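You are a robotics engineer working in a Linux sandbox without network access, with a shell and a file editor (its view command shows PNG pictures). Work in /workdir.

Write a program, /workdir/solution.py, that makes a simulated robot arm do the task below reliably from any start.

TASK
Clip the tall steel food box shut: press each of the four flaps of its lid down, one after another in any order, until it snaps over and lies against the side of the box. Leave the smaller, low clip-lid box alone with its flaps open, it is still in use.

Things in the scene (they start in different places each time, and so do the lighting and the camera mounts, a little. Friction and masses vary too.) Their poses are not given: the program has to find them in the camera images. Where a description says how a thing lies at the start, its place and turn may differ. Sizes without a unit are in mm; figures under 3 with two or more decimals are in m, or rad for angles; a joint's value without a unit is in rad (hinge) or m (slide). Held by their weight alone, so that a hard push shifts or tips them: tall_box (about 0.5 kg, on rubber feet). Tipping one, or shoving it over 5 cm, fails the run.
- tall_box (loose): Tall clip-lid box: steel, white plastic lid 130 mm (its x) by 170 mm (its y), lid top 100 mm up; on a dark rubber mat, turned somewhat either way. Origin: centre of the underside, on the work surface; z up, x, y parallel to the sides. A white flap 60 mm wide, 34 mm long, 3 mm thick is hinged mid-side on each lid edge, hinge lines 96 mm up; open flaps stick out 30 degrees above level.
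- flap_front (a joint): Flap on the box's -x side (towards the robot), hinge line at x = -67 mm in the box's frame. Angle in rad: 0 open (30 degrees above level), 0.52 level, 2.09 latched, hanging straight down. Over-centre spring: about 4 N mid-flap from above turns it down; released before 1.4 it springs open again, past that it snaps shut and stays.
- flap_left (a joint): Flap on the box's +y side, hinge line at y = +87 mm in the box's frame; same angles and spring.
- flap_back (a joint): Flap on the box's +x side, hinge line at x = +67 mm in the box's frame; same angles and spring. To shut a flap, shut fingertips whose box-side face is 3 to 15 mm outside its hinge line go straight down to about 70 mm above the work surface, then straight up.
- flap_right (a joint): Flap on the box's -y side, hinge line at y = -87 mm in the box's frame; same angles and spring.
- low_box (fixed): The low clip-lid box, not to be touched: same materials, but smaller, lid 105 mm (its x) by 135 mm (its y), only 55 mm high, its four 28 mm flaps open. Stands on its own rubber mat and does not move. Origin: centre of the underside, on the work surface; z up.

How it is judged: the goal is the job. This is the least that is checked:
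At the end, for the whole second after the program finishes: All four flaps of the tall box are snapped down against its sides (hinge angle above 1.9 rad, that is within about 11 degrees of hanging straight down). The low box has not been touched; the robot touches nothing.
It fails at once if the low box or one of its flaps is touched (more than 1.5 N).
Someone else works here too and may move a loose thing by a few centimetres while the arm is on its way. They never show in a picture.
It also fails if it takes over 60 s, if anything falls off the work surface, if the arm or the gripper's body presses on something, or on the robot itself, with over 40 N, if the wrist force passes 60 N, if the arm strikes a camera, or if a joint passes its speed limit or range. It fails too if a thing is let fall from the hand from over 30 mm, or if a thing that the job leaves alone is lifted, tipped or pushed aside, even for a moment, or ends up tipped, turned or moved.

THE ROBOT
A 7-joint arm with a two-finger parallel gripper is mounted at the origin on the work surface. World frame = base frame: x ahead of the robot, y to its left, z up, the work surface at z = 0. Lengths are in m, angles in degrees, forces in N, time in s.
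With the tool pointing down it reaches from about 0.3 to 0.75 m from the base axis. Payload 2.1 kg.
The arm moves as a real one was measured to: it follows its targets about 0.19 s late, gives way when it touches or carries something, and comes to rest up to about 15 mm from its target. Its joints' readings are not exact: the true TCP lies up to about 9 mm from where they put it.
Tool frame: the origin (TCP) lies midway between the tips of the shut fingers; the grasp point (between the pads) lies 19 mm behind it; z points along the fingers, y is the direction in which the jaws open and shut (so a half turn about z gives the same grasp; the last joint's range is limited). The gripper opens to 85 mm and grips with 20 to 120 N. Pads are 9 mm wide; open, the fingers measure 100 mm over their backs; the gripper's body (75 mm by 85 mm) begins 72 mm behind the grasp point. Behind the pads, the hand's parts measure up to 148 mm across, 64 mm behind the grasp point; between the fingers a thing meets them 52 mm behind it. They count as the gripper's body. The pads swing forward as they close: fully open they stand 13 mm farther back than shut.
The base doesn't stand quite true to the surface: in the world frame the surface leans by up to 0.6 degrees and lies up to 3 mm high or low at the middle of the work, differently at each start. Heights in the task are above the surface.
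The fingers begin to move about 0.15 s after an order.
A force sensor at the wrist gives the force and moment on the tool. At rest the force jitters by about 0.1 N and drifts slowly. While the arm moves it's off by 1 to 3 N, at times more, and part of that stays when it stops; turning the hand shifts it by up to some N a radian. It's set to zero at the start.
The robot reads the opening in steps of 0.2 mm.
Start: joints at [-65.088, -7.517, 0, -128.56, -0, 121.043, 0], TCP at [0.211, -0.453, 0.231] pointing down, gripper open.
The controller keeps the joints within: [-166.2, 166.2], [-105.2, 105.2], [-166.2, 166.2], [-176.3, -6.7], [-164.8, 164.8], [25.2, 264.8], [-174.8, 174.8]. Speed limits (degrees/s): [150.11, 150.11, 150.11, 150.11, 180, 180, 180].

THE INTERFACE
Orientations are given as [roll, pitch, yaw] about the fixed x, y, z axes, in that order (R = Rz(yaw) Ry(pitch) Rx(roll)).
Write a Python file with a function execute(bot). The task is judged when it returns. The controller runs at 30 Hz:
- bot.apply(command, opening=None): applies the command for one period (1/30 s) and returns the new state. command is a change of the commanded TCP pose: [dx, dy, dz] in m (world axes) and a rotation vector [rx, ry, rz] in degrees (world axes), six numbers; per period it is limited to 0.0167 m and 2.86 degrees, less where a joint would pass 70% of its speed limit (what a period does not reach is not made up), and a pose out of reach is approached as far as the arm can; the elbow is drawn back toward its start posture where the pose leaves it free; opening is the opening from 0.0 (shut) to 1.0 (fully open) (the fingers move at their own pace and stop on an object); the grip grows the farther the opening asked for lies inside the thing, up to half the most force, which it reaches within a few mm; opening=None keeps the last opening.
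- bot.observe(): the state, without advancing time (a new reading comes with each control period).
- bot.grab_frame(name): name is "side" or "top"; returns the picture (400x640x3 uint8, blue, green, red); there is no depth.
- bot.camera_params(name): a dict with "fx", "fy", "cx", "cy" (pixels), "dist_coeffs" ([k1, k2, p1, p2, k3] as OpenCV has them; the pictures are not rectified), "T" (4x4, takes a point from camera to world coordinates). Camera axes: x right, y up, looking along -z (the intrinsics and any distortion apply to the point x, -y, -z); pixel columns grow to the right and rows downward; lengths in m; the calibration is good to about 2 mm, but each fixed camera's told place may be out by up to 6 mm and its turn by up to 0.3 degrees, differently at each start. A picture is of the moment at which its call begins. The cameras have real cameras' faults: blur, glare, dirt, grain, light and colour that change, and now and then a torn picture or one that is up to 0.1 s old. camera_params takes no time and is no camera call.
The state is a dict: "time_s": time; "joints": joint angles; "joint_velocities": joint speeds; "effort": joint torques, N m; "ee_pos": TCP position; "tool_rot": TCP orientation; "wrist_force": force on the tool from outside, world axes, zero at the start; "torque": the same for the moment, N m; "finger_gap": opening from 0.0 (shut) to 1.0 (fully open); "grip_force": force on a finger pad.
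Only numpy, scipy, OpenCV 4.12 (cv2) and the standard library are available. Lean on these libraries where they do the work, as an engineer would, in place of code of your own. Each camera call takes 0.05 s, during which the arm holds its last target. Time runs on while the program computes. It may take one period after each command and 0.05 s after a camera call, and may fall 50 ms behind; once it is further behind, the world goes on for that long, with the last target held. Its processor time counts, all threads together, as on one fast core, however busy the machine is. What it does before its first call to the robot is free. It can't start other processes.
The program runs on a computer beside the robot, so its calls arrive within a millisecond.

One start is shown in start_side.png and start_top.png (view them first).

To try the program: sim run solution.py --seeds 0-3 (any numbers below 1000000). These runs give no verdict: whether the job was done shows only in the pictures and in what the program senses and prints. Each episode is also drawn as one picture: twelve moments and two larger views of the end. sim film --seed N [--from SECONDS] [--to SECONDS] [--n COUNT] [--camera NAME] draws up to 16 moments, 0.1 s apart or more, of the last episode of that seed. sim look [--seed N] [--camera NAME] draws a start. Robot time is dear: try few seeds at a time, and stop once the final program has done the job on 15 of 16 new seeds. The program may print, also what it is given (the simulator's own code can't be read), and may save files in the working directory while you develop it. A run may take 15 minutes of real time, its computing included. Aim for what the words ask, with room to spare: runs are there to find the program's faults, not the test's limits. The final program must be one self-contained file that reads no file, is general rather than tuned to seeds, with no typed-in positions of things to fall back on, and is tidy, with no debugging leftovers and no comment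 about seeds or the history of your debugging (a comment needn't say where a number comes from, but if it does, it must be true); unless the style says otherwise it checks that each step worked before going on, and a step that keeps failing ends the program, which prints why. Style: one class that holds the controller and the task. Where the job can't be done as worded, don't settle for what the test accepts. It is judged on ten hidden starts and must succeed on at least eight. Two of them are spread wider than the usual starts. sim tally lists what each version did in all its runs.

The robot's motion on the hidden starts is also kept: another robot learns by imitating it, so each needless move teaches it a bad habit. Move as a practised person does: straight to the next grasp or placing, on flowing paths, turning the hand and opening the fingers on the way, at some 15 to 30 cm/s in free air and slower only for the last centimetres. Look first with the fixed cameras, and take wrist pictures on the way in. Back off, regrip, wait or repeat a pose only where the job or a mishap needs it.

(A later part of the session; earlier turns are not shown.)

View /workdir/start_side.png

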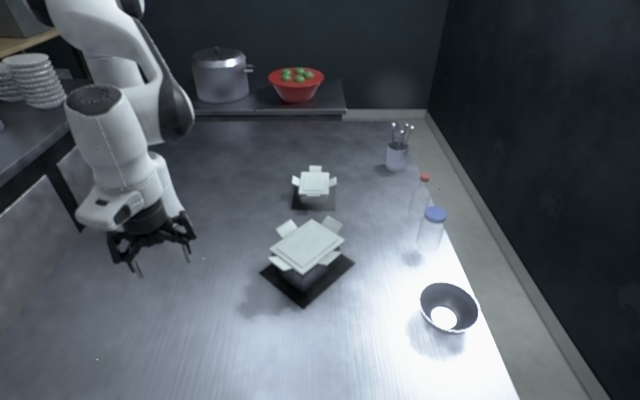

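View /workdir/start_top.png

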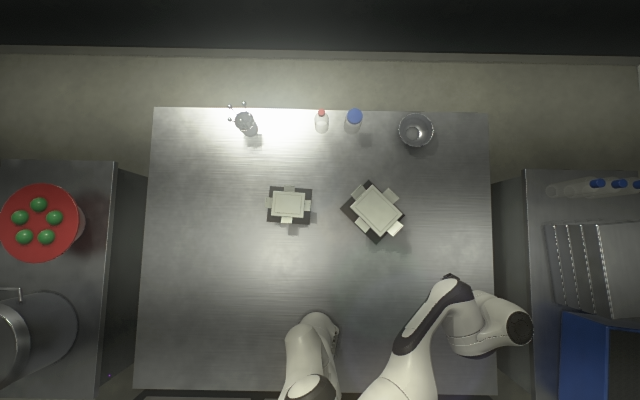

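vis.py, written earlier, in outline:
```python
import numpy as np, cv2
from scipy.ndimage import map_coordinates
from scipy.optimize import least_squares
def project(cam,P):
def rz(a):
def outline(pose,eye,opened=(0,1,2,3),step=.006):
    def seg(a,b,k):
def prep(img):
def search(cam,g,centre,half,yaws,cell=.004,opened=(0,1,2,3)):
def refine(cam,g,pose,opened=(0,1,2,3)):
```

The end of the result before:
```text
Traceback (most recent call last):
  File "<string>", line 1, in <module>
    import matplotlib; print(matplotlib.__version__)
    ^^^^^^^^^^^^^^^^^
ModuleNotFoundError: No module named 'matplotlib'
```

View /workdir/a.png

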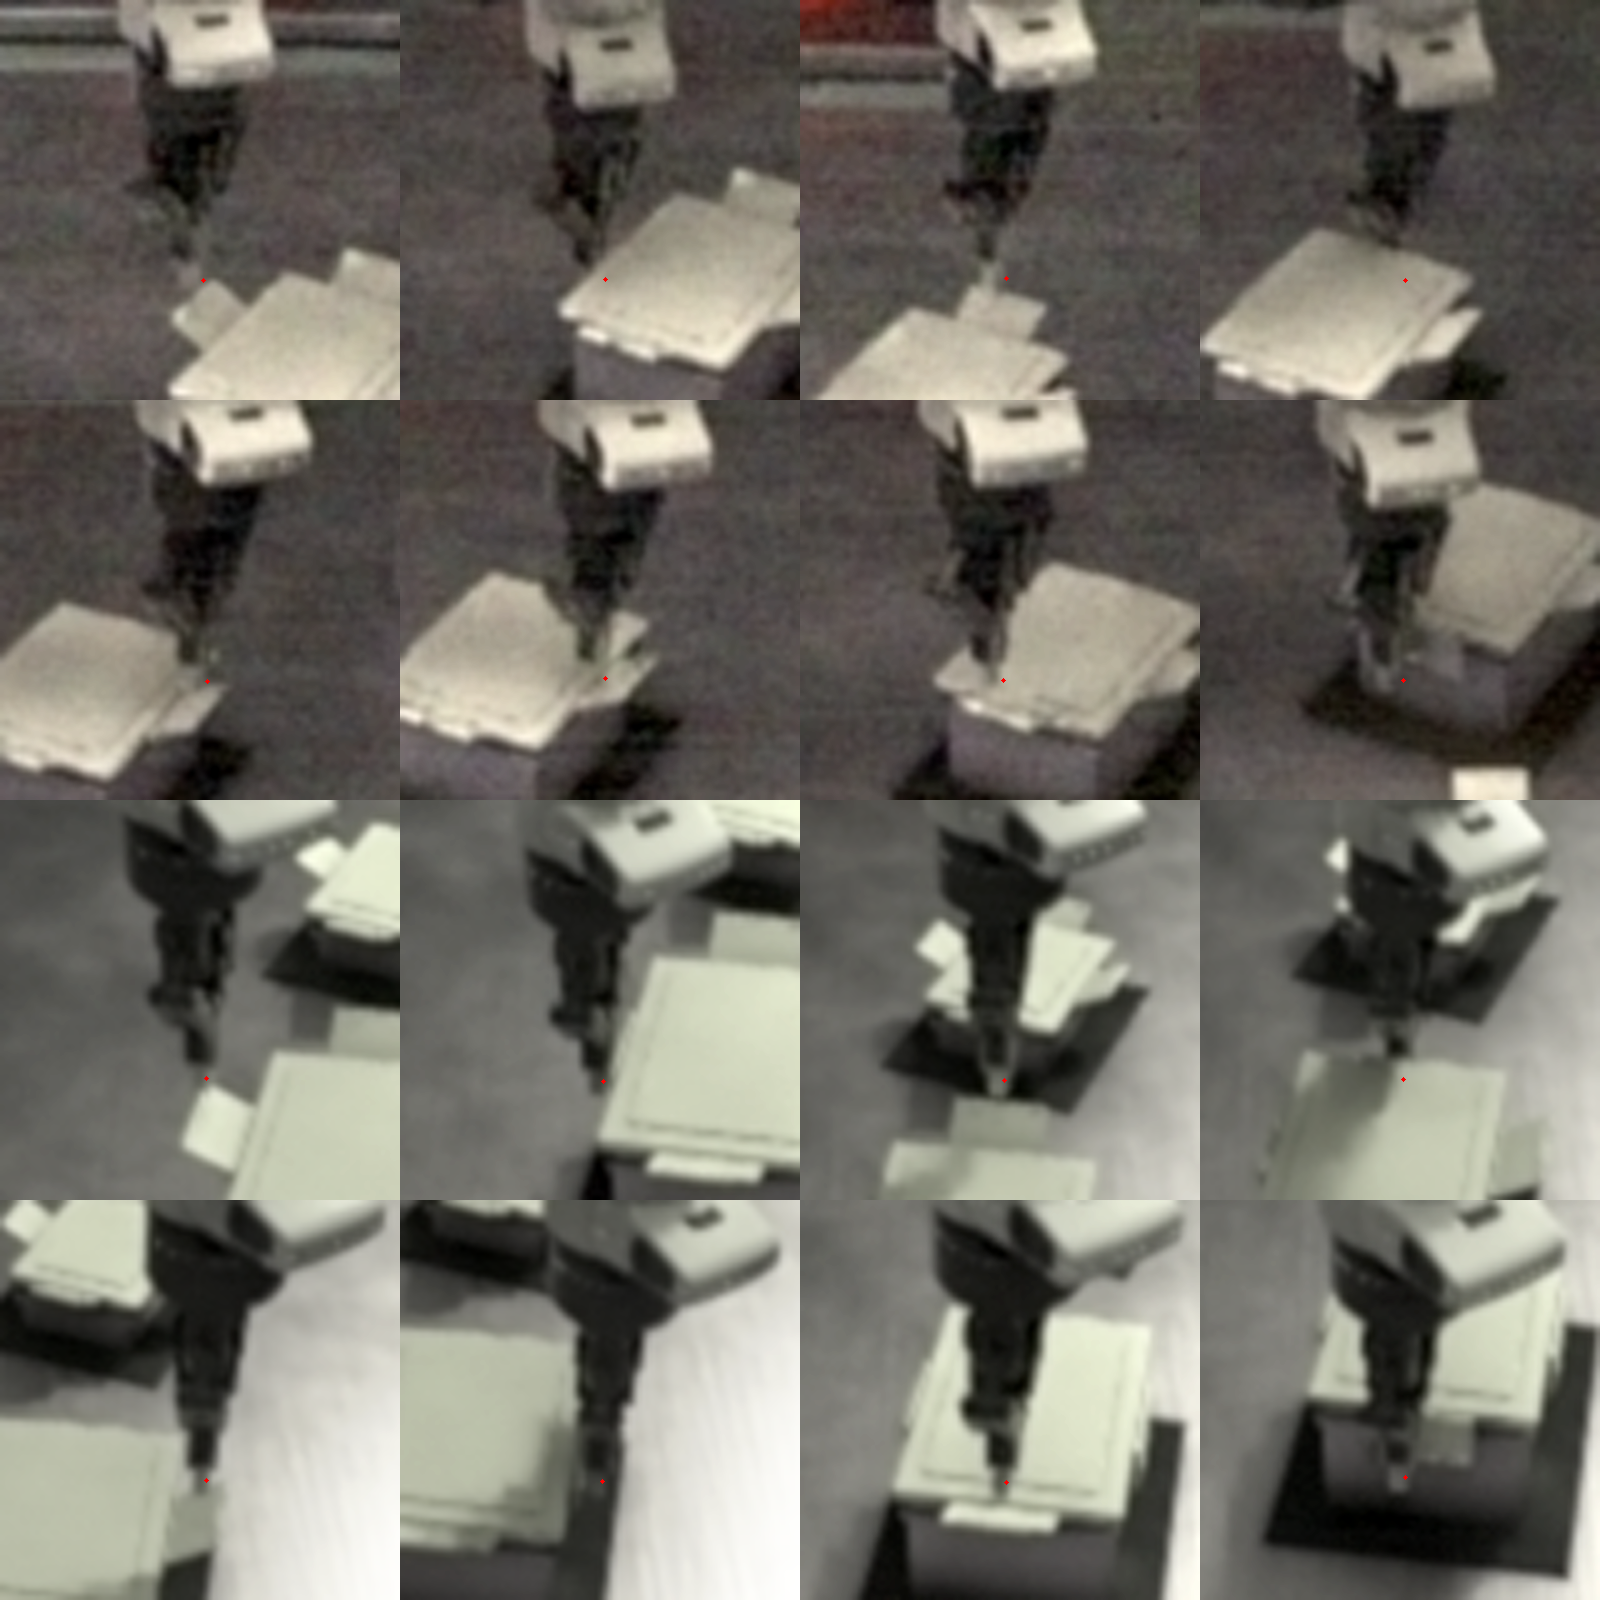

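```bash
cd /workdir; cat > t3.py <<'E'
from vis import *
import pickle,glob
np.set_printoptions(suppress=True,linewidth=200,precision=1)
for f in sorted(glob.glob('data/e1_*')):
    d=pickle.load(open(f,'rb')); R=rz(d['box'][2]); print(f)
    for i in range(4):
        n=R@np.r_[NORM[i],0]; t=np.cross([0,0,1],n); c=np.r_[d['box'][:2],0]; w=.0045 if i%2==0 else .0075
        print('flap',i)
        L=[s for s in d['L'] if s['tag'] in(f'down{i}',f'up{i}')]
        for s in L[::2]:
            g=lambda p:np.array([(p-c)@n-abs(NORM[i])@HINGE-w,(p-c)@t,p[2]])*1e3
            F=s['wrist_force']
            print(s['tag'],g(s['cmd']),g(s['ee_pos']),np.array([F@n,F@t,F[2]]),(s['torque']@t*1e3).round())
E
python3 t3.py > o.txt; sed -n 1,190p o.txt
```

```bash
cd /workdir; sed -n '191,$p' o.txt
```

```text
data/e1_4043573.pkl
flap 0
down0 [  8.2  -2.7 132.3] [ 11.5   0.4 135. ] [-0.5 -0.2 -0.1] 26.0
down0 [  8.2  -2.7 129.6] [ 11.6   0.3 135. ] [-0.4 -0.1 -0. ] 22.0
down0 [  8.2  -2.7 127. ] [ 11.5   0.2 134.8] [-0.5 -0.2  0.1] 18.0
down0 [  8.2  -2.7 124.3] [ 11.2  -0.1 134. ] [-0.7 -0.3  0.4] 18.0
down0 [  8.2  -2.7 121.6] [ 10.8  -0.5 132.5] [-0.7  0.1  0.7] 19.0
down0 [  8.2  -2.7 119. ] [ 10.4  -1.  130.5] [-0.5 -0.9  0.7] 12.0
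down0 [  8.2  -2.7 116.3] [ 10.1  -1.4 127.9] [-0.1 -0.4  0.3] 5.0
down0 [  8.2  -2.7 113.6] [  9.8  -1.8 125.2] [-0.2 -0.6 -0. ] 14.0
down0 [  8.2  -2.7 111. ] [  9.5  -2.1 122.4] [ 0.1 -0.7 -0.4] 17.0
down0 [  8.2  -2.7 108.3] [  9.3  -2.4 119.8] [ 0.5 -0.3  2.3] -236.0
down0 [  8.2  -2.7 105.6] [  9.2  -2.7 117.8] [0.4 0.2 2.4] -282.0
down0 [  8.2  -2.7 103. ] [  9.2  -2.9 116.2] [0.2 0.4 3.1] -337.0
down0 [  8.2  -2.7 100.3] [  9.3  -3.1 114.4] [0.6 0.5 3.1] -430.0
down0 [ 8.2 -2.7 97.6] [  9.6  -3.3 112.4] [1.5 0.2 3. ] -537.0
down0 [ 8.2 -2.7 95. ] [ 10.2  -3.3 110. ] [1.6 0.4 2.9] -578.0
down0 [ 8.2 -2.7 92.3] [ 10.8  -3.3 107.3] [1.4 0.3 2.3] -563.0
down0 [ 8.2 -2.7 89.6] [ 11.1  -3.4 104.4] [ 1.5 -0.1  3.1] -557.0
down0 [ 8.2 -2.7 87. ] [ 11.   -3.4 101.8] [1.  0.4 3. ] -461.0
down0 [ 8.2 -2.7 84.3] [10.7 -3.5 99.2] [0.4 0.2 3. ] -342.0
down0 [ 8.2 -2.7 81.6] [10.  -3.5 96.5] [0.2 0.1 2.7] -185.0
down0 [ 8.2 -2.7 79. ] [ 9.  -3.6 93.8] [-0.6  0.4  2.2] 17.0
down0 [ 8.2 -2.7 76.3] [ 7.8 -3.6 91.2] [-0.4  0.3  1.9] 81.0
down0 [ 8.2 -2.7 73.6] [ 6.9 -3.7 88.4] [-0.7  0.   1. ] 36.0
down0 [ 8.2 -2.7 71. ] [ 6.9 -3.6 85.1] [-0.8 -0.4  0.2] 29.0
down0 [ 8.2 -2.7 68.3] [ 7.3 -3.5 81.5] [-0.3 -0.4 -0.5] 24.0
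down0 [ 8.2 -2.7 65.6] [ 7.8 -3.4 77.8] [-0.4 -0.8  0.2] 20.0
down0 [ 8.2 -2.7 63. ] [ 8.2 -3.4 74.3] [-0.4  0.1 -0. ] 16.0
down0 [ 8.2 -2.7 63. ] [ 8.3 -3.4 71.1] [0.  0.3 0.1] 20.0
down0 [ 8.2 -2.7 63. ] [ 8.4 -3.4 68.4] [-0.7  0.1  0. ] 20.0
down0 [ 8.2 -2.7 63. ] [ 8.6 -3.3 66.3] [-0.3  0.1 -0.7] 18.0
down0 [ 8.2 -2.7 63. ] [ 8.7 -3.2 65.2] [-0.5 -0.3 -0.2] 27.0
up0 [ 8.2 -2.7 63.2] [ 8.6 -3.1 64.6] [-0.5 -0.1  0.2] 27.0
up0 [ 8.2 -2.7 64.9] [ 8.6 -3.1 64.6] [-0.5 -0.2  0.3] 26.0
up0 [ 8.2 -2.7 68.2] [ 8.6 -3.1 64.6] [-0.5 -0.2  0.1] 18.0
up0 [ 8.2 -2.7 72.7] [ 8.6 -3.1 64.6] [-0.7 -0.4  0.2] 14.0
up0 [ 8.2 -2.7 78.2] [ 8.5 -3.1 64.7] [-0.7 -0.2 -0.2] 21.0
up0 [ 8.2 -2.7 84.5] [ 8.1 -3.4 65.6] [-0.3 -0.1 -0.4] 6.0
up0 [ 8.2 -2.7 91.3] [ 6.9 -4.3 67.9] [-0.2  0.1 -0.6] 1.0
up0 [ 8.2 -2.7 98.3] [ 5.3 -5.6 71.8] [-0.6 -0.2 -0.6] 32.0
up0 [  8.2  -2.7 105.3] [ 4.1 -6.3 77. ] [-0.4  0.  -0.5] 3.0
up0 [  8.2  -2.7 112.1] [ 3.3 -6.5 83.4] [-1.4 -0.6  0. ] 9.0
up0 [  8.2  -2.7 118.4] [ 2.6 -6.5 90.7] [-0.7 -0.3 -0.4] 6.0
up0 [  8.2  -2.7 123.9] [ 2.  -6.5 98.4] [-0.2 -0.4 -0.3] -0.0
up0 [  8.2  -2.7 128.4] [  1.5  -6.4 105.9] [-0.   0.1  0.3] -15.0
up0 [  8.2  -2.7 131.6] [  1.1  -6.2 113. ] [-0.5 -0.   0.7] -11.0
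up0 [  8.2  -2.7 133.4] [  0.9  -6.  119.1] [-0.1 -0.5  0.3] -10.0
flap 1
down1 [  8.8   1.3 134.4] [ 12.1  -2.1 134. ] [ 0.3 -0.5  0. ] -4.0
down1 [  8.8   1.3 131.8] [ 12.1  -2.1 134. ] [ 0.2 -0.5  0.1] -10.0
down1 [  8.8   1.3 129.1] [ 12.   -2.2 134. ] [ 0.4 -0.4  0. ] -11.0
down1 [  8.8   1.3 126.4] [ 11.9  -2.2 133.7] [ 0.1 -0.3  0.2] -5.0
down1 [  8.8   1.3 123.8] [ 11.6  -2.  132.8] [ 0.1 -0.3  0.1] -16.0
down1 [  8.8   1.3 121.1] [ 11.2  -1.7 131.1] [0.1 0.1 0.4] -14.0
down1 [  8.8   1.3 118.4] [ 10.6  -1.3 128.9] [-0.2 -0.1  0.1] -23.0
down1 [  8.8   1.3 115.8] [  9.9  -0.8 126.3] [ 0.4 -0.6 -0. ] -29.0
down1 [  8.8   1.3 113.1] [  9.2  -0.1 123.5] [-0.3 -0.2 -0.3] -23.0
down1 [  8.8   1.3 110.4] [  8.5   0.5 120.7] [ 0.1 -0.6 -0.1] -29.0
down1 [  8.8   1.3 107.8] [  7.8   1.  118.1] [-0.3 -0.4 -0.4] -9.0
down1 [  8.8   1.3 105.1] [  7.5   1.2 115.5] [ 0.1 -0.6  0.4] -59.0
down1 [  8.8   1.3 102.4] [  8.2   1.2 114.1] [0.4 0.7 3.1] -69.0
down1 [ 8.8  1.3 99.8] [  8.7   1.2 113.3] [0.5 0.2 3.4] -30.0
down1 [ 8.8  1.3 97.1] [  9.1   1.1 112.5] [0.5 0.6 3.9] -99.0
down1 [ 8.8  1.3 94.4] [  9.6   1.2 111.3] [0.8 1.  3.7] -147.0
down1 [ 8.8  1.3 91.8] [ 10.2   1.2 109.6] [0.6 0.8 4.2] -218.0
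down1 [ 8.8  1.3 89.1] [ 10.8   1.2 107.5] [0.8 1.  4.1] -244.0
down1 [ 8.8  1.3 86.4] [ 11.2   1.3 105. ] [0.3 1.1 5.8] -50.0
down1 [ 8.8  1.3 83.8] [ 11.3   1.1 103.2] [0.3 2.2 7.1] -51.0
down1 [ 8.8  1.3 81.1] [ 11.3   1.2 102. ] [0.2 1.5 6.9] 64.0
down1 [ 8.8  1.3 78.4] [ 11.1   1.2 100.7] [0.2 1.  6.9] 135.0
down1 [ 8.8  1.3 75.8] [10.6  1.2 99. ] [-0.7  1.3  6.9] 298.0
down1 [ 8.8  1.3 73.1] [10.2  0.9 96.5] [ 0.5 -0.1  3.1] -112.0
down1 [ 8.8  1.3 70.4] [10.   0.4 92.3] [ 0.6 -0.5  0.6] -77.0
down1 [ 8.8  1.3 67.8] [ 9.1  0.5 86.2] [ 0.3 -0.6 -0.3] -34.0
down1 [ 8.8  1.3 65.1] [ 8.1  0.6 79.7] [-1.   0.9  6.9] 138.0
down1 [ 8.8  1.3 62.4] [ 9.1  0.2 79.2] [-0.3  0.4  4.2] 11.0
down1 [ 8.8  1.3 59.8] [ 9.7  0.1 78.5] [2.  0.3 2. ] -589.0
down1 [ 8.8  1.3 57.1] [10.6  0.  76.3] [ 1.2 -0.5  3.6] -357.0
down1 [ 8.8  1.3 55.8] [11.7 -0.2 73.6] [ 2.  -0.6  2.2] -518.0
down1 [ 8.8  1.3 55.8] [11.9  0.  70.1] [ 2.  -0.1  2.1] -470.0
down1 [ 8.8  1.3 55.8] [12.   0.2 66.3] [ 2.2 -0.1  1.1] -468.0
down1 [ 8.8  1.3 55.8] [12.   0.3 63.3] [ 1.7 -0.3  1.2] -485.0
down1 [ 8.8  1.3 55.8] [12.   0.3 61.6] [ 2.1 -0.7  2.2] -482.0
up1 [ 8.8  1.3 56.8] [12.   0.4 61.1] [ 2.  -0.2  1.7] -446.0
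up1 [ 8.8  1.3 59.6] [12.   0.4 61.1] [ 2.2 -0.2  1.7] -469.0
up1 [ 8.8  1.3 64.1] [12.   0.4 61.1] [ 2.2 -0.1  1.9] -473.0
up1 [ 8.8  1.3 69.8] [12.   0.3 61.2] [1.9 0.  1.2] -395.0
up1 [ 8.8  1.3 76.5] [12.1  0.3 61.4] [ 1.5  0.  -1.1] -355.0
up1 [ 8.8  1.3 83.9] [12.2 -0.1 62.1] [ 0.8  0.1 -0.9] -100.0
up1 [ 8.8  1.3 91.8] [12.6 -1.5 64.8] [-0.3 -0.  -0.5] -13.0
up1 [ 8.8  1.3 99.7] [12.9 -3.1 69.6] [ 0.7 -0.7 -0.5] -35.0
up1 [  8.8   1.3 107.6] [12.8 -4.2 76.3] [ 0.5 -0.3 -0.4] -25.0
up1 [  8.8   1.3 115. ] [12.8 -4.8 84.5] [ 0.1 -0.7 -1. ] -26.0
up1 [  8.8   1.3 121.7] [12.9 -5.2 93.5] [ 1.1 -0.4 -0.3] -32.0
up1 [  8.8   1.3 127.4] [ 13.   -5.4 102.6] [ 0.8 -0.   0.8] -27.0
up1 [  8.8   1.3 131.9] [ 13.   -5.4 111.2] [0.2 1.  0.8] -17.0
up1 [  8.8   1.3 134.7] [ 12.9  -5.4 118.8] [0.3 0.4 0.2] -14.0
up1 [  8.8   1.3 135.8] [ 12.8  -5.3 124.9] [ 0.2 -0.7  0.6] -17.0
flap 2
down2 [  0.6  -2.7 136.6] [ 11.1   1.2 134.8] [0.4 0.  0.4] 41.0
down2 [  0.6  -2.7 133.9] [ 10.9   1.2 134.7] [0.2 0.2 0.1] 21.0
down2 [  0.6  -2.7 131.2] [ 10.5   1.1 134.3] [ 0.4 -0.1  0.3] 7.0
down2 [  0.6  -2.7 128.6] [  9.7   0.6 133.4] [0.4 0.  0.1] 7.0
down2 [  0.6  -2.7 125.9] [  8.5  -0.1 132.1] [-0.1 -0.   0.2] 11.0
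down2 [  0.6  -2.7 123.2] [  7.1  -1.  130.6] [-0.3 -0.2  0.1] 13.0
down2 [  0.6  -2.7 120.6] [  5.6  -1.9 129. ] [ 0.4 -0.4 -0.3] 2.0
down2 [  0.6  -2.7 117.9] [  4.1  -2.9 127.4] [ 0.5  0.  -0.1] -0.0
down2 [  0.6  -2.7 115.2] [  3.1  -3.7 125.7] [0.1 0.2 0.5] 16.0
down2 [  0.6  -2.7 112.6] [  2.5  -4.  123.7] [0.3 0.3 0.5] 5.0
down2 [  0.6  -2.7 109.9] [  2.3  -4.2 121.4] [ 0.7 -0.   0. ] 7.0
down2 [  0.6  -2.7 107.2] [  2.1  -4.3 118.8] [1.  0.2 0.1] -6.0
down2 [  0.6  -2.7 104.6] [  2.1  -4.3 116. ] [1.  0.3 0.1] -15.0
down2 [  0.6  -2.7 101.9] [  2.   -4.3 113.1] [0.7 0.4 0.1] -1.0
down2 [ 0.6 -2.7 99.2] [  2.   -4.3 110.2] [-0.1 -0.1  0.5] 4.0
down2 [ 0.6 -2.7 96.6] [  2.1  -4.3 107.5] [-3.5 -2.1 20.4] 1168.0
down2 [ 0.6 -2.7 96.6] [  2.2  -4.2 107.7] [-1.2 -1.   6.7] 433.0
down2 [ 0.6 -2.7 96.6] [  2.2  -4.2 107.6] [-1.4 -1.3  6. ] 538.0
down2 [ 0.6 -2.7 96.6] [  2.2  -4.2 107.6] [-1.6 -1.3  6.1] 566.0
down2 [ 0.6 -2.7 96.6] [  2.2  -4.2 107.6] [-1.7 -1.3  6.3] 553.0
up2 [ 0.6 -2.7 96.7] [  2.2  -4.2 107.6] [-1.7 -1.3  6.2] 556.0
up2 [ 0.6 -2.7 97.7] [  2.2  -4.2 107.6] [-1.6 -1.3  6.5] 557.0
up2 [ 0.6 -2.7 99.6] [  2.2  -4.2 107.6] [-1.6 -1.2  6.5] 552.0
up2 [  0.6  -2.7 102.3] [  2.2  -4.2 107.6] [-1.6 -1.2  6.5] 559.0
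up2 [  0.6  -2.7 105.5] [  2.2  -4.2 107.7] [-1.3 -1.3  5.6] 505.0
up2 [  0.6  -2.7 109.2] [  2.2  -4.1 107.7] [-1.2 -0.9  4. ] 445.0
up2 [  0.6  -2.7 113.1] [  2.2  -4.1 107.8] [-0.9 -0.9  2.4] 369.0
up2 [  0.6  -2.7 117.2] [  2.3  -4.1 107.9] [0.1 0.  0.3] 25.0
up2 [  0.6  -2.7 121.3] [  2.4  -3.9 108.4] [ 0.1  0.1 -0.1] 16.0
up2 [  0.6  -2.7 125.3] [  2.9  -3.4 109.7] [ 0.   0.5 -0.3] 1.0
up2 [  0.6  -2.7 129. ] [  3.9  -2.5 112.2] [ 0.4  0.5 -0.8] 11.0
up2 [  0.6  -2.7 132.2] [  5.2  -1.5 115.6] [0.4 0.3 0. ] 22.0
up2 [  0.6  -2.7 134.8] [  6.4  -0.5 119.4] [0.6 0.4 0.3] 1.0
up2 [  0.6  -2.7 136.7] [  6.9  -0.1 123.2] [ 0.8 -0.2 -0.1] 20.0
up2 [  0.6  -2.7 137.8] [  7.1   0.1 126.8] [ 0.5 -0.2 -0.5] 27.0
flap 3
down3 [ 14.2  -2.6 134.9] [ 10.9   0.9 134.2] [-0.4  0.4  0.1] 45.0
down3 [ 14.2  -2.6 132.2] [ 11.    0.9 134.1] [-0.3  0.5  0.2] 45.0
down3 [ 14.2  -2.6 129.6] [ 11.    0.9 133.9] [-0.3  0.6  0.3] 37.0
down3 [ 14.2  -2.6 126.9] [ 11.1   0.7 133.1] [-0.2  0.1  0.1] 52.0
down3 [ 14.2  -2.6 124.2] [ 11.3   0.3 131.9] [-0.3 -0.   0.2] 45.0
down3 [ 14.2  -2.6 121.6] [ 11.7  -0.3 130.3] [-0.1  0.   0.3] 32.0
down3 [ 14.2  -2.6 118.9] [ 12.1  -1.  128.6] [-0.2 -0.3  0.5] 33.0
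down3 [ 14.2  -2.6 116.2] [ 12.5  -1.6 126.7] [-0.2  0.3  0.2] 28.0
down3 [ 14.2  -2.6 113.6] [ 12.7  -2.1 124.5] [-0.2 -0.1  0.4] 27.0
down3 [ 14.2  -2.6 110.9] [ 12.9  -2.3 122.1] [-0.1 -0.   0.2] 22.0
down3 [ 14.2  -2.6 108.2] [ 13.4  -2.4 120.1] [2.4 0.2 3.2] -798.0
down3 [ 14.2  -2.6 105.6] [ 14.6  -2.2 118.7] [ 0.6 -0.4  2.8] -217.0
down3 [ 14.2  -2.6 102.9] [ 15.1  -2.3 116.9] [ 2.1 -0.6  3.1] -675.0
down3 [ 14.2  -2.6 100.2] [ 15.9  -2.3 114.8] [ 2.7 -0.4  3.5] -770.0
down3 [14.2 -2.6 97.6] [ 16.7  -2.3 112.5] [ 1.9 -0.4  3.2] -686.0
down3 [14.2 -2.6 94.9] [ 17.2  -2.3 109.8] [ 2.8 -0.3  2.3] -819.0
down3 [14.2 -2.6 92.2] [ 17.6  -2.3 106.9] [ 2.2 -0.5  2.8] -671.0
down3 [14.2 -2.6 89.6] [ 17.5  -2.3 103.9] [ 2.  -0.9  3. ] -633.0
down3 [14.2 -2.6 86.9] [ 17.2  -2.3 101.2] [ 2.2 -0.3  3.4] -618.0
down3 [14.2 -2.6 84.2] [16.8 -2.3 98.5] [ 0.7 -0.3  2.7] -310.0
down3 [14.2 -2.6 81.6] [16.1 -2.3 95.8] [ 0.1 -0.4  2.7] -117.0
down3 [14.2 -2.6 78.9] [15.  -2.3 93.2] [-0.4 -0.8  2.3] 156.0
down3 [14.2 -2.6 76.2] [13.7 -2.2 90.6] [-0.9  0.1  1.7] 113.0
down3 [14.2 -2.6 73.6] [12.9 -2.  87.8] [-0.9  0.7  0.7] 69.0
down3 [14.2 -2.6 70.9] [12.8 -1.9 84.6] [-0.4  0.7  0. ] 41.0
down3 [14.2 -2.6 68.2] [13.  -1.9 81.1] [-0.6  0.9  0.6] 42.0
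down3 [14.2 -2.6 65.6] [13.3 -2.  77.5] [-0.3 -0.  -0.1] 34.0
down3 [14.2 -2.6 62.9] [13.5 -2.1 74.1] [-0.7  0.4 -0.3] 38.0
down3 [14.2 -2.6 62.9] [13.6 -2.1 71. ] [-0.2  0.6 -0.2] 35.0
down3 [14.2 -2.6 62.9] [13.7 -2.1 68.3] [-0.3  0.3 -0.3] 44.0
down3 [14.2 -2.6 62.9] [13.8 -2.2 66.2] [-0.1  0.4  0.2] 45.0
down3 [14.2 -2.6 62.9] [13.9 -2.3 65. ] [-0.1 -0.1  0.1] 49.0
up3 [14.2 -2.6 63.1] [13.9 -2.3 64.6] [-0.2  0.5  0. ] 39.0
up3 [14.2 -2.6 64.9] [13.9 -2.3 64.6] [-0.3  0.5 -0. ] 39.0
up3 [14.2 -2.6 68.3] [13.9 -2.3 64.6] [-0.2  0.5 -0. ] 40.0
up3 [14.2 -2.6 73. ] [13.9 -2.3 64.6] [-0.2  0.4 -0. ] 49.0
up3 [14.2 -2.6 78.7] [13.8 -2.3 64.7] [-0.3  0.3 -0.1] 30.0
up3 [14.2 -2.6 85.2] [13.5 -1.8 65.7] [-0.2 -0.  -0.4] 30.0
up3 [14.2 -2.6 92.3] [12.7 -0.5 68.2] [-0.   0.3 -1. ] 27.0
up3 [14.2 -2.6 99.6] [11.6  1.2 72.2] [-0.4  0.4 -0.3] 40.0
up3 [ 14.2  -2.6 106.9] [11.   2.1 77.6] [-0.2  0.2 -0.5] 29.0
up3 [ 14.2  -2.6 113.9] [10.6  2.7 84.3] [ 0.   0.7 -1.1] 23.0
up3 [ 14.2  -2.6 120.4] [10.2  3.1 92. ] [-0.2  0.5 -0.7] 27.0
up3 [ 14.2  -2.6 126.1] [ 10.    3.4 100. ] [-0.3  0.4  0.2] 15.0
up3 [ 14.2  -2.6 130.8] [  9.8   3.6 107.9] [-0.3  0.8  0.2] 12.0
up3 [ 14.2  -2.6 134.2] [  9.7   3.7 115.2] [-0.5  1.   1.1] 31.0
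up3 [ 14.2  -2.6 136. ] [  9.6   3.6 121.5] [-0.4  0.9  0.3] 18.0
data/e1_4080843.pkl
flap 0
down0 [  7.2   1.5 132.1] [ 11.2  -0.6 134.8] [ 0.7  0.3 -0.1] -23.0
down0 [  7.2   1.5 129.4] [ 11.1  -0.6 134.8] [0.5 0.4 0. ] -41.0
down0 [  7.2   1.5 126.7] [ 10.8  -0.6 134.6] [0.6 0.1 0. ] -26.0
down0 [  7.2   1.5 124.1] [ 10.2  -0.6 133.9] [ 0.6 -0.  -0.1] -33.0
down0 [  7.2   1.5 121.4] [  9.6  -0.5 132.5] [ 0.5 -0.  -0.6] -26.0
```

```text
down0 [  7.2   1.5 118.7] [  9.   -0.5 130.4] [ 0.5 -0.5 -0.2] -30.0
down0 [  7.2   1.5 116.1] [  8.4  -0.4 128. ] [ 0.2  0.1 -0.7] -24.0
down0 [  7.2   1.5 113.4] [  7.8  -0.4 125.3] [ 0.4  0.3 -0.7] -40.0
down0 [  7.2   1.5 110.7] [  7.3  -0.3 122.5] [-0.7  0.4 -0.2] -14.0
down0 [  7.2   1.5 108.1] [  6.8  -0.3 119.7] [-0.4  0.2 -0.4] -18.0
down0 [  7.2   1.5 105.4] [  6.5  -0.3 116.9] [ 0.3  0.2 -0.6] -21.0
down0 [  7.2   1.5 102.7] [  6.4  -0.2 114.1] [-0.2  0.1 -0.8] -31.0
down0 [  7.2   1.5 100.1] [  6.3  -0.2 111.3] [-0.  -0.  -0.3] -16.0
down0 [ 7.2  1.5 97.4] [  6.2  -0.2 108.6] [ 1.6 -0.   5.1] -509.0
down0 [ 7.2  1.5 94.7] [  6.3  -0.1 106.9] [ 1.7 -0.2  3.4] -530.0
down0 [ 7.2  1.5 92.1] [  6.6  -0.1 105.7] [ 2.  -0.3  3.9] -681.0
down0 [ 7.2  1.5 89.4] [  7.1  -0.2 104.3] [ 2.3 -0.2  4.2] -770.0
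down0 [ 7.2  1.5 86.7] [  7.8  -0.2 102.6] [ 2.6 -0.2  4.4] -809.0
down0 [ 7.2  1.5 84.1] [  8.3  -0.2 100.3] [ 2.6 -0.2  4.5] -767.0
down0 [ 7.2  1.5 81.4] [ 8.6 -0.3 97.8] [ 2.8 -0.2  5. ] -836.0
down0 [ 7.2  1.5 78.7] [ 8.5 -0.4 95.5] [ 2.6 -0.7  4.5] -722.0
down0 [ 7.2  1.5 76.1] [ 8.1 -0.4 93.2] [ 2.1 -0.8  4.2] -566.0
down0 [ 7.2  1.5 73.4] [ 7.3 -0.5 90.7] [ 1.8 -0.4  3.3] -298.0
down0 [ 7.2  1.5 70.7] [ 5.8 -0.6 88.2] [ 0.2 -0.1  3.1] -26.0
down0 [ 7.2  1.5 68.1] [ 5.  -0.5 85. ] [-0.1  0.2  0.2] -18.0
down0 [ 7.2  1.5 65.4] [ 5.4 -0.3 80.7] [ 0.3  0.7 -0.1] -17.0
down0 [ 7.2  1.5 62.7] [ 5.9 -0.1 76.2] [ 0.5 -0.4 -0.5] -28.0
down0 [ 7.2  1.5 61.4] [ 6.3  0.1 72.1] [ 0.5 -0.  -1. ] -25.0
down0 [ 7.2  1.5 61.4] [ 6.5  0.1 68.5] [ 0.1 -0.4 -1.1] -25.0
down0 [ 7.2  1.5 61.4] [ 6.7  0.1 65.7] [ 0.   0.2 -0.6] -20.0
down0 [ 7.2  1.5 61.4] [ 6.9  0.1 63.9] [ 0.6  0.  -0.3] -24.0
down0 [ 7.2  1.5 61.4] [ 7.1 -0.  63. ] [ 0.2 -0.1 -0. ] -15.0
up0 [ 7.2  1.5 62.3] [ 7.1 -0.2 62.9] [ 0.2 -0.2 -0. ] -17.0
up0 [ 7.2  1.5 64.9] [ 7.1 -0.2 62.9] [ 0.5 -0.1  0. ] -29.0
up0 [ 7.2  1.5 68.9] [ 7.1 -0.3 62.9] [ 0.3 -0.  -0.1] -13.0
up0 [ 7.2  1.5 74. ] [ 7.  -0.3 62.9] [ 0.3 -0.2 -0.1] -32.0
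up0 [ 7.2  1.5 80.1] [ 6.7 -0.2 63.4] [ 0.3  0.3 -0.6] -33.0
up0 [ 7.2  1.5 86.8] [ 5.5 -0.1 65. ] [ 0. -0. -1.] -49.0
up0 [ 7.2  1.5 93.8] [ 3.5  0.  68.2] [ 0.3  0.4 -1.2] -18.0
up0 [  7.2   1.5 101. ] [ 2.2  0.2 72.8] [-0.5  0.4 -1.2] -40.0
up0 [  7.2   1.5 108.1] [ 2.1  0.3 78.4] [ 0.5  0.2 -1.6] -117.0
up0 [  7.2   1.5 114.7] [ 1.5  0.5 85.3] [-0.   0.1 -0.7] -41.0
up0 [  7.2   1.5 120.8] [ 0.8  0.7 93.1] [-0.1  0.1 -1. ] -42.0
up0 [  7.2   1.5 125.9] [  0.2   0.9 101. ] [-0.8  0.1 -0.2] -36.0
up0 [  7.2   1.5 129.9] [ -0.2   1.1 108.6] [-0.3  0.3 -0.5] -38.0
up0 [  7.2   1.5 132.5] [ -0.4   1.2 115.5] [ 0.  -0.3 -0.2] -43.0
up0 [  7.2   1.5 133.4] [ -0.4   1.3 121.2] [ 0.2  0.5 -0.1] -41.0
flap 1
down1 [  8.6   2.6 134.5] [ 11.4  -2.4 133.9] [-0.1  0.4 -0.2] 5.0
down1 [  8.6   2.6 131.8] [ 11.4  -2.4 133.9] [-0.2  0.3 -0.2] 10.0
down1 [  8.6   2.6 129.2] [ 11.4  -2.4 133.9] [-0.2  0.3 -0.2] 8.0
down1 [  8.6   2.6 126.5] [ 11.4  -2.3 133.6] [-0.2  0.3 -0.2] 7.0
down1 [  8.6   2.6 123.8] [ 11.3  -2.  132.8] [ 0.1  0.4 -0.5] 10.0
down1 [  8.6   2.6 121.2] [ 11.2  -1.4 131.3] [-0.2  0.8 -0.3] 6.0
down1 [  8.6   2.6 118.5] [ 11.1  -0.6 129.2] [0.1 0.2 0. ] -5.0
down1 [  8.6   2.6 115.8] [ 10.9   0.4 126.7] [-0.2  0.2 -0.4] -4.0
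down1 [  8.6   2.6 113.2] [ 10.8   1.4 124.1] [-0.4  0.2 -0.7] 4.0
down1 [  8.6   2.6 110.5] [ 10.6   2.4 121.4] [-0.1 -0.3 -1. ] 3.0
down1 [  8.6   2.6 107.8] [ 10.6   2.8 118.9] [-0.   0.5 -0.2] -1.0
down1 [  8.6   2.6 105.2] [ 10.6   2.7 116.4] [-0.2  0.2 -0.4] 2.0
down1 [  8.6   2.6 102.5] [ 10.6   2.5 113.8] [-0.2  0.2  0.1] 4.0
down1 [ 8.6  2.6 99.8] [ 10.9   2.2 111.6] [0.7 0.6 2.5] -320.0
down1 [ 8.6  2.6 97.2] [ 11.6   2.2 110.1] [0.9 1.2 2.4] -319.0
down1 [ 8.6  2.6 94.5] [ 12.3   2.1 108.8] [0.9 0.9 2.5] -311.0
down1 [ 8.6  2.6 91.8] [ 12.9   2.1 107.2] [1.9 1.2 3.2] -542.0
down1 [ 8.6  2.6 89.2] [ 13.6   2.1 105.3] [1.4 1.6 2.4] -517.0
down1 [ 8.6  2.6 86.5] [ 14.2   2.1 103.1] [1.9 1.3 2.7] -618.0
down1 [ 8.6  2.6 83.8] [ 14.7   2.1 100.5] [1.5 1.1 2.5] -451.0
down1 [ 8.6  2.6 81.2] [14.7  1.9 98.1] [1.9 2.1 4. ] -633.0
down1 [ 8.6  2.6 78.5] [14.6  1.9 95.9] [1.3 1.9 4.1] -315.0
down1 [ 8.6  2.6 75.8] [14.2  1.9 93.6] [0.6 1.4 3.8] -212.0
down1 [ 8.6  2.6 73.2] [13.3  1.8 91.1] [-0.4  1.1  3.5] 73.0
down1 [ 8.6  2.6 70.5] [11.9  1.6 88.3] [0.1 0.5 1.6] -11.0
down1 [ 8.6  2.6 67.8] [11.   1.4 84.8] [-0.1  0.6 -0.3] 1.0
down1 [ 8.6  2.6 65.2] [10.4  1.7 80.3] [ 0.2 -0.6 -0.9] 9.0
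down1 [ 8.6  2.6 62.5] [10.1  2.2 75.7] [ 0.3 -0.6 -0.4] 10.0
down1 [ 8.6  2.6 61.2] [10.1  2.4 71.5] [ 0.2  0.1 -0.9] 11.0
down1 [ 8.6  2.6 61.2] [10.7  2.2 68.4] [1.5 0.9 1.5] -576.0
down1 [ 8.6  2.6 61.2] [11.6  2.3 66.5] [ 0.4 -0.2 -0.4] -24.0
down1 [ 8.6  2.6 61.2] [11.7  2.7 64.9] [-0.1  0.4 -0.5] -11.0
down1 [ 8.6  2.6 61.2] [11.4  2.8 64. ] [-0.1  0.3 -0.3] -4.0
up1 [ 8.6  2.6 62.1] [11.2  2.8 63.6] [-0.1  0.2 -0.4] 4.0
up1 [ 8.6  2.6 64.8] [11.   2.8 63.6] [ 0.4  0.4 -0.2] -214.0
up1 [ 8.6  2.6 68.9] [11.1  2.8 63.6] [-0.   0.2 -0.3] -24.0
up1 [ 8.6  2.6 74.3] [11.1  2.8 63.6] [ 0.3  0.3 -0.5] -114.0
up1 [ 8.6  2.6 80.5] [11.1  2.6 63.9] [ 0.1  0.5 -1.1] -21.0
up1 [ 8.6  2.6 87.5] [11.1  1.6 65.5] [-0.3  0.4 -0.9] 3.0
up1 [ 8.6  2.6 94.8] [11.2 -0.3 68.8] [-0.5  0.5 -1.1] 4.0
up1 [  8.6   2.6 102.2] [11.3 -2.3 73.7] [ 0.3 -0.3 -1.3] 0.0
up1 [  8.6   2.6 109.6] [11.3 -3.3 79.9] [ 0.1 -0.8 -0.9] -0.0
up1 [  8.6   2.6 116.5] [11.2 -3.9 87.3] [-0.1 -0.1 -0.4] 5.0
up1 [  8.6   2.6 122.7] [11.2 -4.4 95.4] [-0.3  0.2 -0.6] 2.0
up1 [  8.6   2.6 128.1] [ 11.2  -4.7 103.6] [ 0.   0.3 -0.4] 1.0
up1 [  8.6   2.6 132.2] [ 11.1  -4.9 111.4] [-0.9  0.6 -0.2] 3.0
up1 [  8.6   2.6 134.9] [ 11.   -4.9 118.4] [-0.8  0.8 -0.2] 1.0
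up1 [  8.6   2.6 135.8] [ 11.   -4.8 124.2] [-0.5 -0.3  0.7] 4.0
flap 2
down2 [  8.4   0.4 134. ] [ 13.4   1.  134.5] [-0.1 -0.2 -0.4] 64.0
down2 [  8.4   0.4 131.4] [ 13.4   1.  134.5] [-0.1 -0.2 -0.5] 62.0
down2 [  8.4   0.4 128.7] [ 13.4   1.  134.5] [-0.2 -0.3 -0.1] 54.0
down2 [  8.4   0.4 126. ] [ 13.2   1.  134. ] [ 0.2 -0.3 -0.2] 58.0
down2 [  8.4   0.4 123.4] [ 12.8   1.1 132.9] [-0.6 -0.4 -0.9] 47.0
down2 [  8.4   0.4 120.7] [ 12.2   1.1 131. ] [-0.3 -0.4 -0.4] 50.0
down2 [  8.4   0.4 118. ] [ 11.4   1.1 128.7] [-0.1 -0.1 -0.1] 39.0
down2 [  8.4   0.4 115.4] [ 10.5   1.1 126. ] [-0.1  0.1  0.2] 44.0
down2 [  8.4   0.4 112.7] [  9.5   1.2 123.2] [ 0.2 -0.3 -0.4] 24.0
down2 [  8.4   0.4 110. ] [  8.6   1.2 120.5] [-0.7 -0.6 -0.2] 20.0
down2 [  8.4   0.4 107.4] [  7.8   1.2 117.9] [-0.4 -0.3 -0.5] 33.0
down2 [  8.4   0.4 104.7] [  7.7   1.2 115.4] [-0.3 -0.2 -0.5] 25.0
down2 [  8.4   0.4 102. ] [  7.9   1.2 113. ] [-0.6  0.2 -0.6] 28.0
down2 [ 8.4  0.4 99.4] [  8.2   1.2 110.5] [-0.5 -0.5 -0. ] 20.0
down2 [ 8.4  0.4 96.7] [  8.8   1.1 108.2] [ 0.2 -0.2  3.5] 53.0
down2 [ 8.4  0.4 94. ] [  9.4   1.2 107.2] [-0.8 -0.2  2.7] 194.0
down2 [ 8.4  0.4 91.4] [  9.8   1.2 106.6] [-1.1  0.1  3.2] 214.0
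down2 [ 8.4  0.4 88.7] [ 10.2   1.2 105.7] [-1.   0.5  4. ] 174.0
down2 [ 8.4  0.4 86. ] [ 10.6   1.3 104.5] [-0.5  0.1  4.3] 109.0
down2 [ 8.4  0.4 83.4] [ 11.2   1.3 102.8] [-0.4  0.4  4.4] 71.0
down2 [ 8.4  0.4 80.7] [ 11.6   1.4 100.7] [-0.2  0.3  4.3] 71.0
down2 [ 8.4  0.4 78. ] [11.9  1.4 98.8] [-0.9  0.5  6.8] 365.0
down2 [ 8.4  0.4 75.4] [11.8  1.4 97.3] [-0.8  0.1  6.4] 390.0
down2 [ 8.4  0.4 72.7] [11.6  1.4 95.7] [-1.4 -0.   6.9] 492.0
down2 [ 8.4  0.4 70. ] [11.1  1.5 93.7] [-0.9  0.   4.4] 199.0
down2 [ 8.4  0.4 67.4] [11.3  1.4 90.4] [ 0.4 -0.3  1.9] -46.0
down2 [ 8.4  0.4 64.7] [10.9  1.4 85.3] [-0.3 -0.5 -0.3] 2.0
down2 [ 8.4  0.4 62. ] [ 9.7  1.3 79. ] [-0.4  0.2 -0.3] 32.0
down2 [ 8.4  0.4 59.4] [ 9.5  1.2 73.2] [ 0.6 -0.7 -0.3] -54.0
down2 [ 8.4  0.4 59.4] [ 9.5  1.1 68.4] [ 0.9  0.2 -0.2] -114.0
down2 [ 8.4  0.4 59.4] [ 9.6  1.1 64.8] [0.6 0.1 0.2] -146.0
down2 [ 8.4  0.4 59.4] [ 9.6  1.1 62.7] [ 0.1  0.4 -0.2] -156.0
down2 [ 8.4  0.4 59.4] [ 9.6  1.1 61.9] [ 0.7  0.  -0. ] -143.0
up2 [ 8.4  0.4 59.6] [ 9.6  1.1 61.8] [ 0.2 -0.1  0.1] -127.0
up2 [ 8.4  0.4 61.5] [ 9.6  1.1 61.8] [ 0.6 -0.1  0.2] -116.0
up2 [ 8.4  0.4 65. ] [ 9.6  1.1 61.8] [ 0.5 -0.2  0.2] -124.0
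up2 [ 8.4  0.4 69.9] [ 9.6  1.1 61.8] [ 0.6 -0.   0.1] -128.0
up2 [ 8.4  0.4 75.8] [ 9.7  1.1 62.1] [-0.  -0.1 -0.4] 9.0
up2 [ 8.4  0.4 82.5] [10.2  1.2 63.1] [-0.2 -0.2 -0.6] 34.0
up2 [ 8.4  0.4 89.8] [11.4  1.2 65.7] [ 0.5 -0.1 -0.8] 46.0
up2 [ 8.4  0.4 97.4] [13.3  1.3 70. ] [ 0.3  0.2 -0.7] 21.0
up2 [  8.4   0.4 104.9] [14.6  1.4 75.9] [-0.1 -0.1 -0.7] 40.0
up2 [  8.4   0.4 112.2] [15.3  1.4 83. ] [-1.   0.7 -1.4] 37.0
up2 [  8.4   0.4 119. ] [15.7  1.5 91.1] [-0.6  0.2 -0.6] 42.0
up2 [  8.4   0.4 124.9] [16.   1.6 99.5] [ 0.  -0.6 -0. ] 43.0
up2 [  8.4   0.4 129.7] [ 16.2   1.7 107.8] [ 0.3  0.  -0.3] 38.0
up2 [  8.4   0.4 133.2] [ 16.2   1.7 115.3] [-0.3  0.4  0.4] 54.0
up2 [  8.4   0.4 135.1] [ 16.1   1.8 121.8] [-0.2 -0.1  0.4] 51.0
flap 3
down3 [ 11.5  -4.5 135.3] [ 10.5   0.5 134.8] [ 0.2 -0.1 -0.2] -4.0
down3 [ 11.5  -4.5 132.6] [ 10.4   0.5 134.7] [ 0.3  0.  -0.1] 1.0
down3 [ 11.5  -4.5 130. ] [ 10.4   0.5 134.4] [ 0.3 -0.1 -0. ] -5.0
down3 [ 11.5  -4.5 127.3] [ 10.3   0.3 133.6] [0.  0.2 0.3] -9.0
down3 [ 11.5  -4.5 124.6] [ 10.2  -0.2 132.4] [0.  0.2 0.2] 4.0
down3 [ 11.5  -4.5 122. ] [ 10.   -0.9 130.8] [ 0.3 -0.1  0.2] 1.0
down3 [ 11.5  -4.5 119.3] [  9.8  -1.7 129. ] [-0.2  0.  -0.5] -3.0
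down3 [ 11.5  -4.5 116.6] [  9.6  -2.4 127.2] [-0.2 -0.4 -0.2] 7.0
down3 [ 11.5  -4.5 114. ] [  9.5  -3.  125. ] [-0.2 -0.2 -0.6] 2.0
down3 [ 11.5  -4.5 111.3] [  9.4  -3.3 122.7] [ 0.  -0.3 -0.4] 6.0
down3 [ 11.5  -4.5 108.6] [  9.4  -3.5 120.2] [ 0.5 -0.1 -0.8] 9.0
down3 [ 11.5  -4.5 106. ] [  9.4  -3.6 117.5] [ 0.2 -0.2 -0.1] -5.0
down3 [ 11.5  -4.5 103.3] [  9.4  -3.6 114.7] [-0.1 -0.5  0. ] -1.0
down3 [ 11.5  -4.5 100.6] [  9.4  -3.6 111.9] [ 0.9 -1.4  3.6] -448.0
down3 [11.5 -4.5 98. ] [ 10.   -3.4 110.2] [ 1.  -1.5  2.8] -282.0
down3 [11.5 -4.5 95.3] [ 10.8  -3.4 108.9] [ 0.6 -1.1  2.6] -67.0
down3 [11.5 -4.5 92.6] [ 11.3  -3.3 107.4] [ 1.2 -1.4  3.2] -373.0
down3 [11.5 -4.5 90. ] [ 11.9  -3.3 105.7] [ 1.3 -0.9  3.1] -329.0
down3 [11.5 -4.5 87.3] [ 12.4  -3.3 103.6] [ 1.4 -1.2  3.3] -411.0
down3 [11.5 -4.5 84.6] [ 12.9  -3.2 101.2] [ 1.  -0.6  2.5] -410.0
down3 [11.5 -4.5 82. ] [13.1 -3.2 98.5] [ 1.2 -1.   3.2] -243.0
down3 [11.5 -4.5 79.3] [13.  -3.  96.1] [ 1.2 -1.7  4.3] -360.0
down3 [11.5 -4.5 76.6] [12.8 -3.  94. ] [ 0.5 -0.8  4.3] -23.0
down3 [11.5 -4.5 74. ] [12.2 -2.9 91.7] [ 0.2 -0.4  4. ] 103.0
down3 [11.5 -4.5 71.3] [11.1 -2.9 89.2] [-0.7 -1.3  3.2] 207.0
down3 [11.5 -4.5 68.6] [10.2 -2.6 86.4] [ 0.1 -0.2  1.6] 20.0
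down3 [11.5 -4.5 66. ] [ 9.8 -2.6 82.6] [-0.6  0.3  0.4] 12.0
down3 [11.5 -4.5 63.3] [ 9.6 -3.1 78.1] [-0.3  0.8 -0.6] 14.0
down3 [11.5 -4.5 60.6] [ 9.6 -3.6 73.6] [ 0.4  0.4 -0.2] 7.0
down3 [11.5 -4.5 60.6] [ 9.8 -3.9 69.4] [-0.1  0.3 -0.9] 18.0
down3 [11.5 -4.5 60.6] [ 9.9 -4.  66. ] [ 0.2  0.3 -1. ] 3.0
down3 [11.5 -4.5 60.6] [10.  -4.3 63.7] [-0.1  0.1 -1. ] 3.0
down3 [11.5 -4.5 60.6] [ 9.9 -4.4 62.4] [ 0.1  0.2 -0.6] 17.0
up3 [11.5 -4.5 60.9] [ 9.9 -4.4 62.1] [-0.2 -0.1 -0.2] 4.0
up3 [11.5 -4.5 62.8] [ 9.9 -4.3 62.1] [-0.2 -0.1 -0.1] 6.0
up3 [11.5 -4.5 66.3] [ 9.8 -4.3 62.1] [-0.  -0.  -0.2] 7.0
up3 [11.5 -4.5 71.1] [ 9.8 -4.3 62.1] [-0.1 -0.1 -0.2] 15.0
up3 [11.5 -4.5 77.1] [ 9.8 -4.2 62.3] [-0.3 -0.1 -0.8] 17.0
up3 [11.5 -4.5 83.8] [ 9.9 -3.4 63.6] [-0.3 -0.5 -0.9] 18.0
up3 [11.5 -4.5 91.1] [10.3 -1.8 66.4] [-0.  -0.1 -1. ] 13.0
up3 [11.5 -4.5 98.6] [10.7  0.3 70.8] [-0.5  0.  -1. ] 5.0
up3 [ 11.5  -4.5 106.2] [10.9  1.6 76.7] [-0.6 -0.1 -1.5] 18.0
up3 [ 11.5  -4.5 113.5] [10.9  2.3 83.8] [ 0.1 -0.4 -0.7] 15.0
up3 [ 11.5  -4.5 120.2] [10.9  2.8 91.8] [ 0.3 -0.6 -0.3] -4.0
up3 [ 11.5  -4.5 126.2] [ 10.8   3.2 100.1] [ 0.2 -0.2 -0.1] 17.0
up3 [ 11.5  -4.5 131. ] [ 10.8   3.4 108.3] [0.2 0.1 0.8] 16.0
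up3 [ 11.5  -4.5 134.5] [ 10.7   3.5 115.8] [0.4 0.5 0.1] 10.0
up3 [ 11.5  -4.5 136.4] [ 10.6   3.5 122.3] [ 0.6  0.  -0. ] 1.0
```

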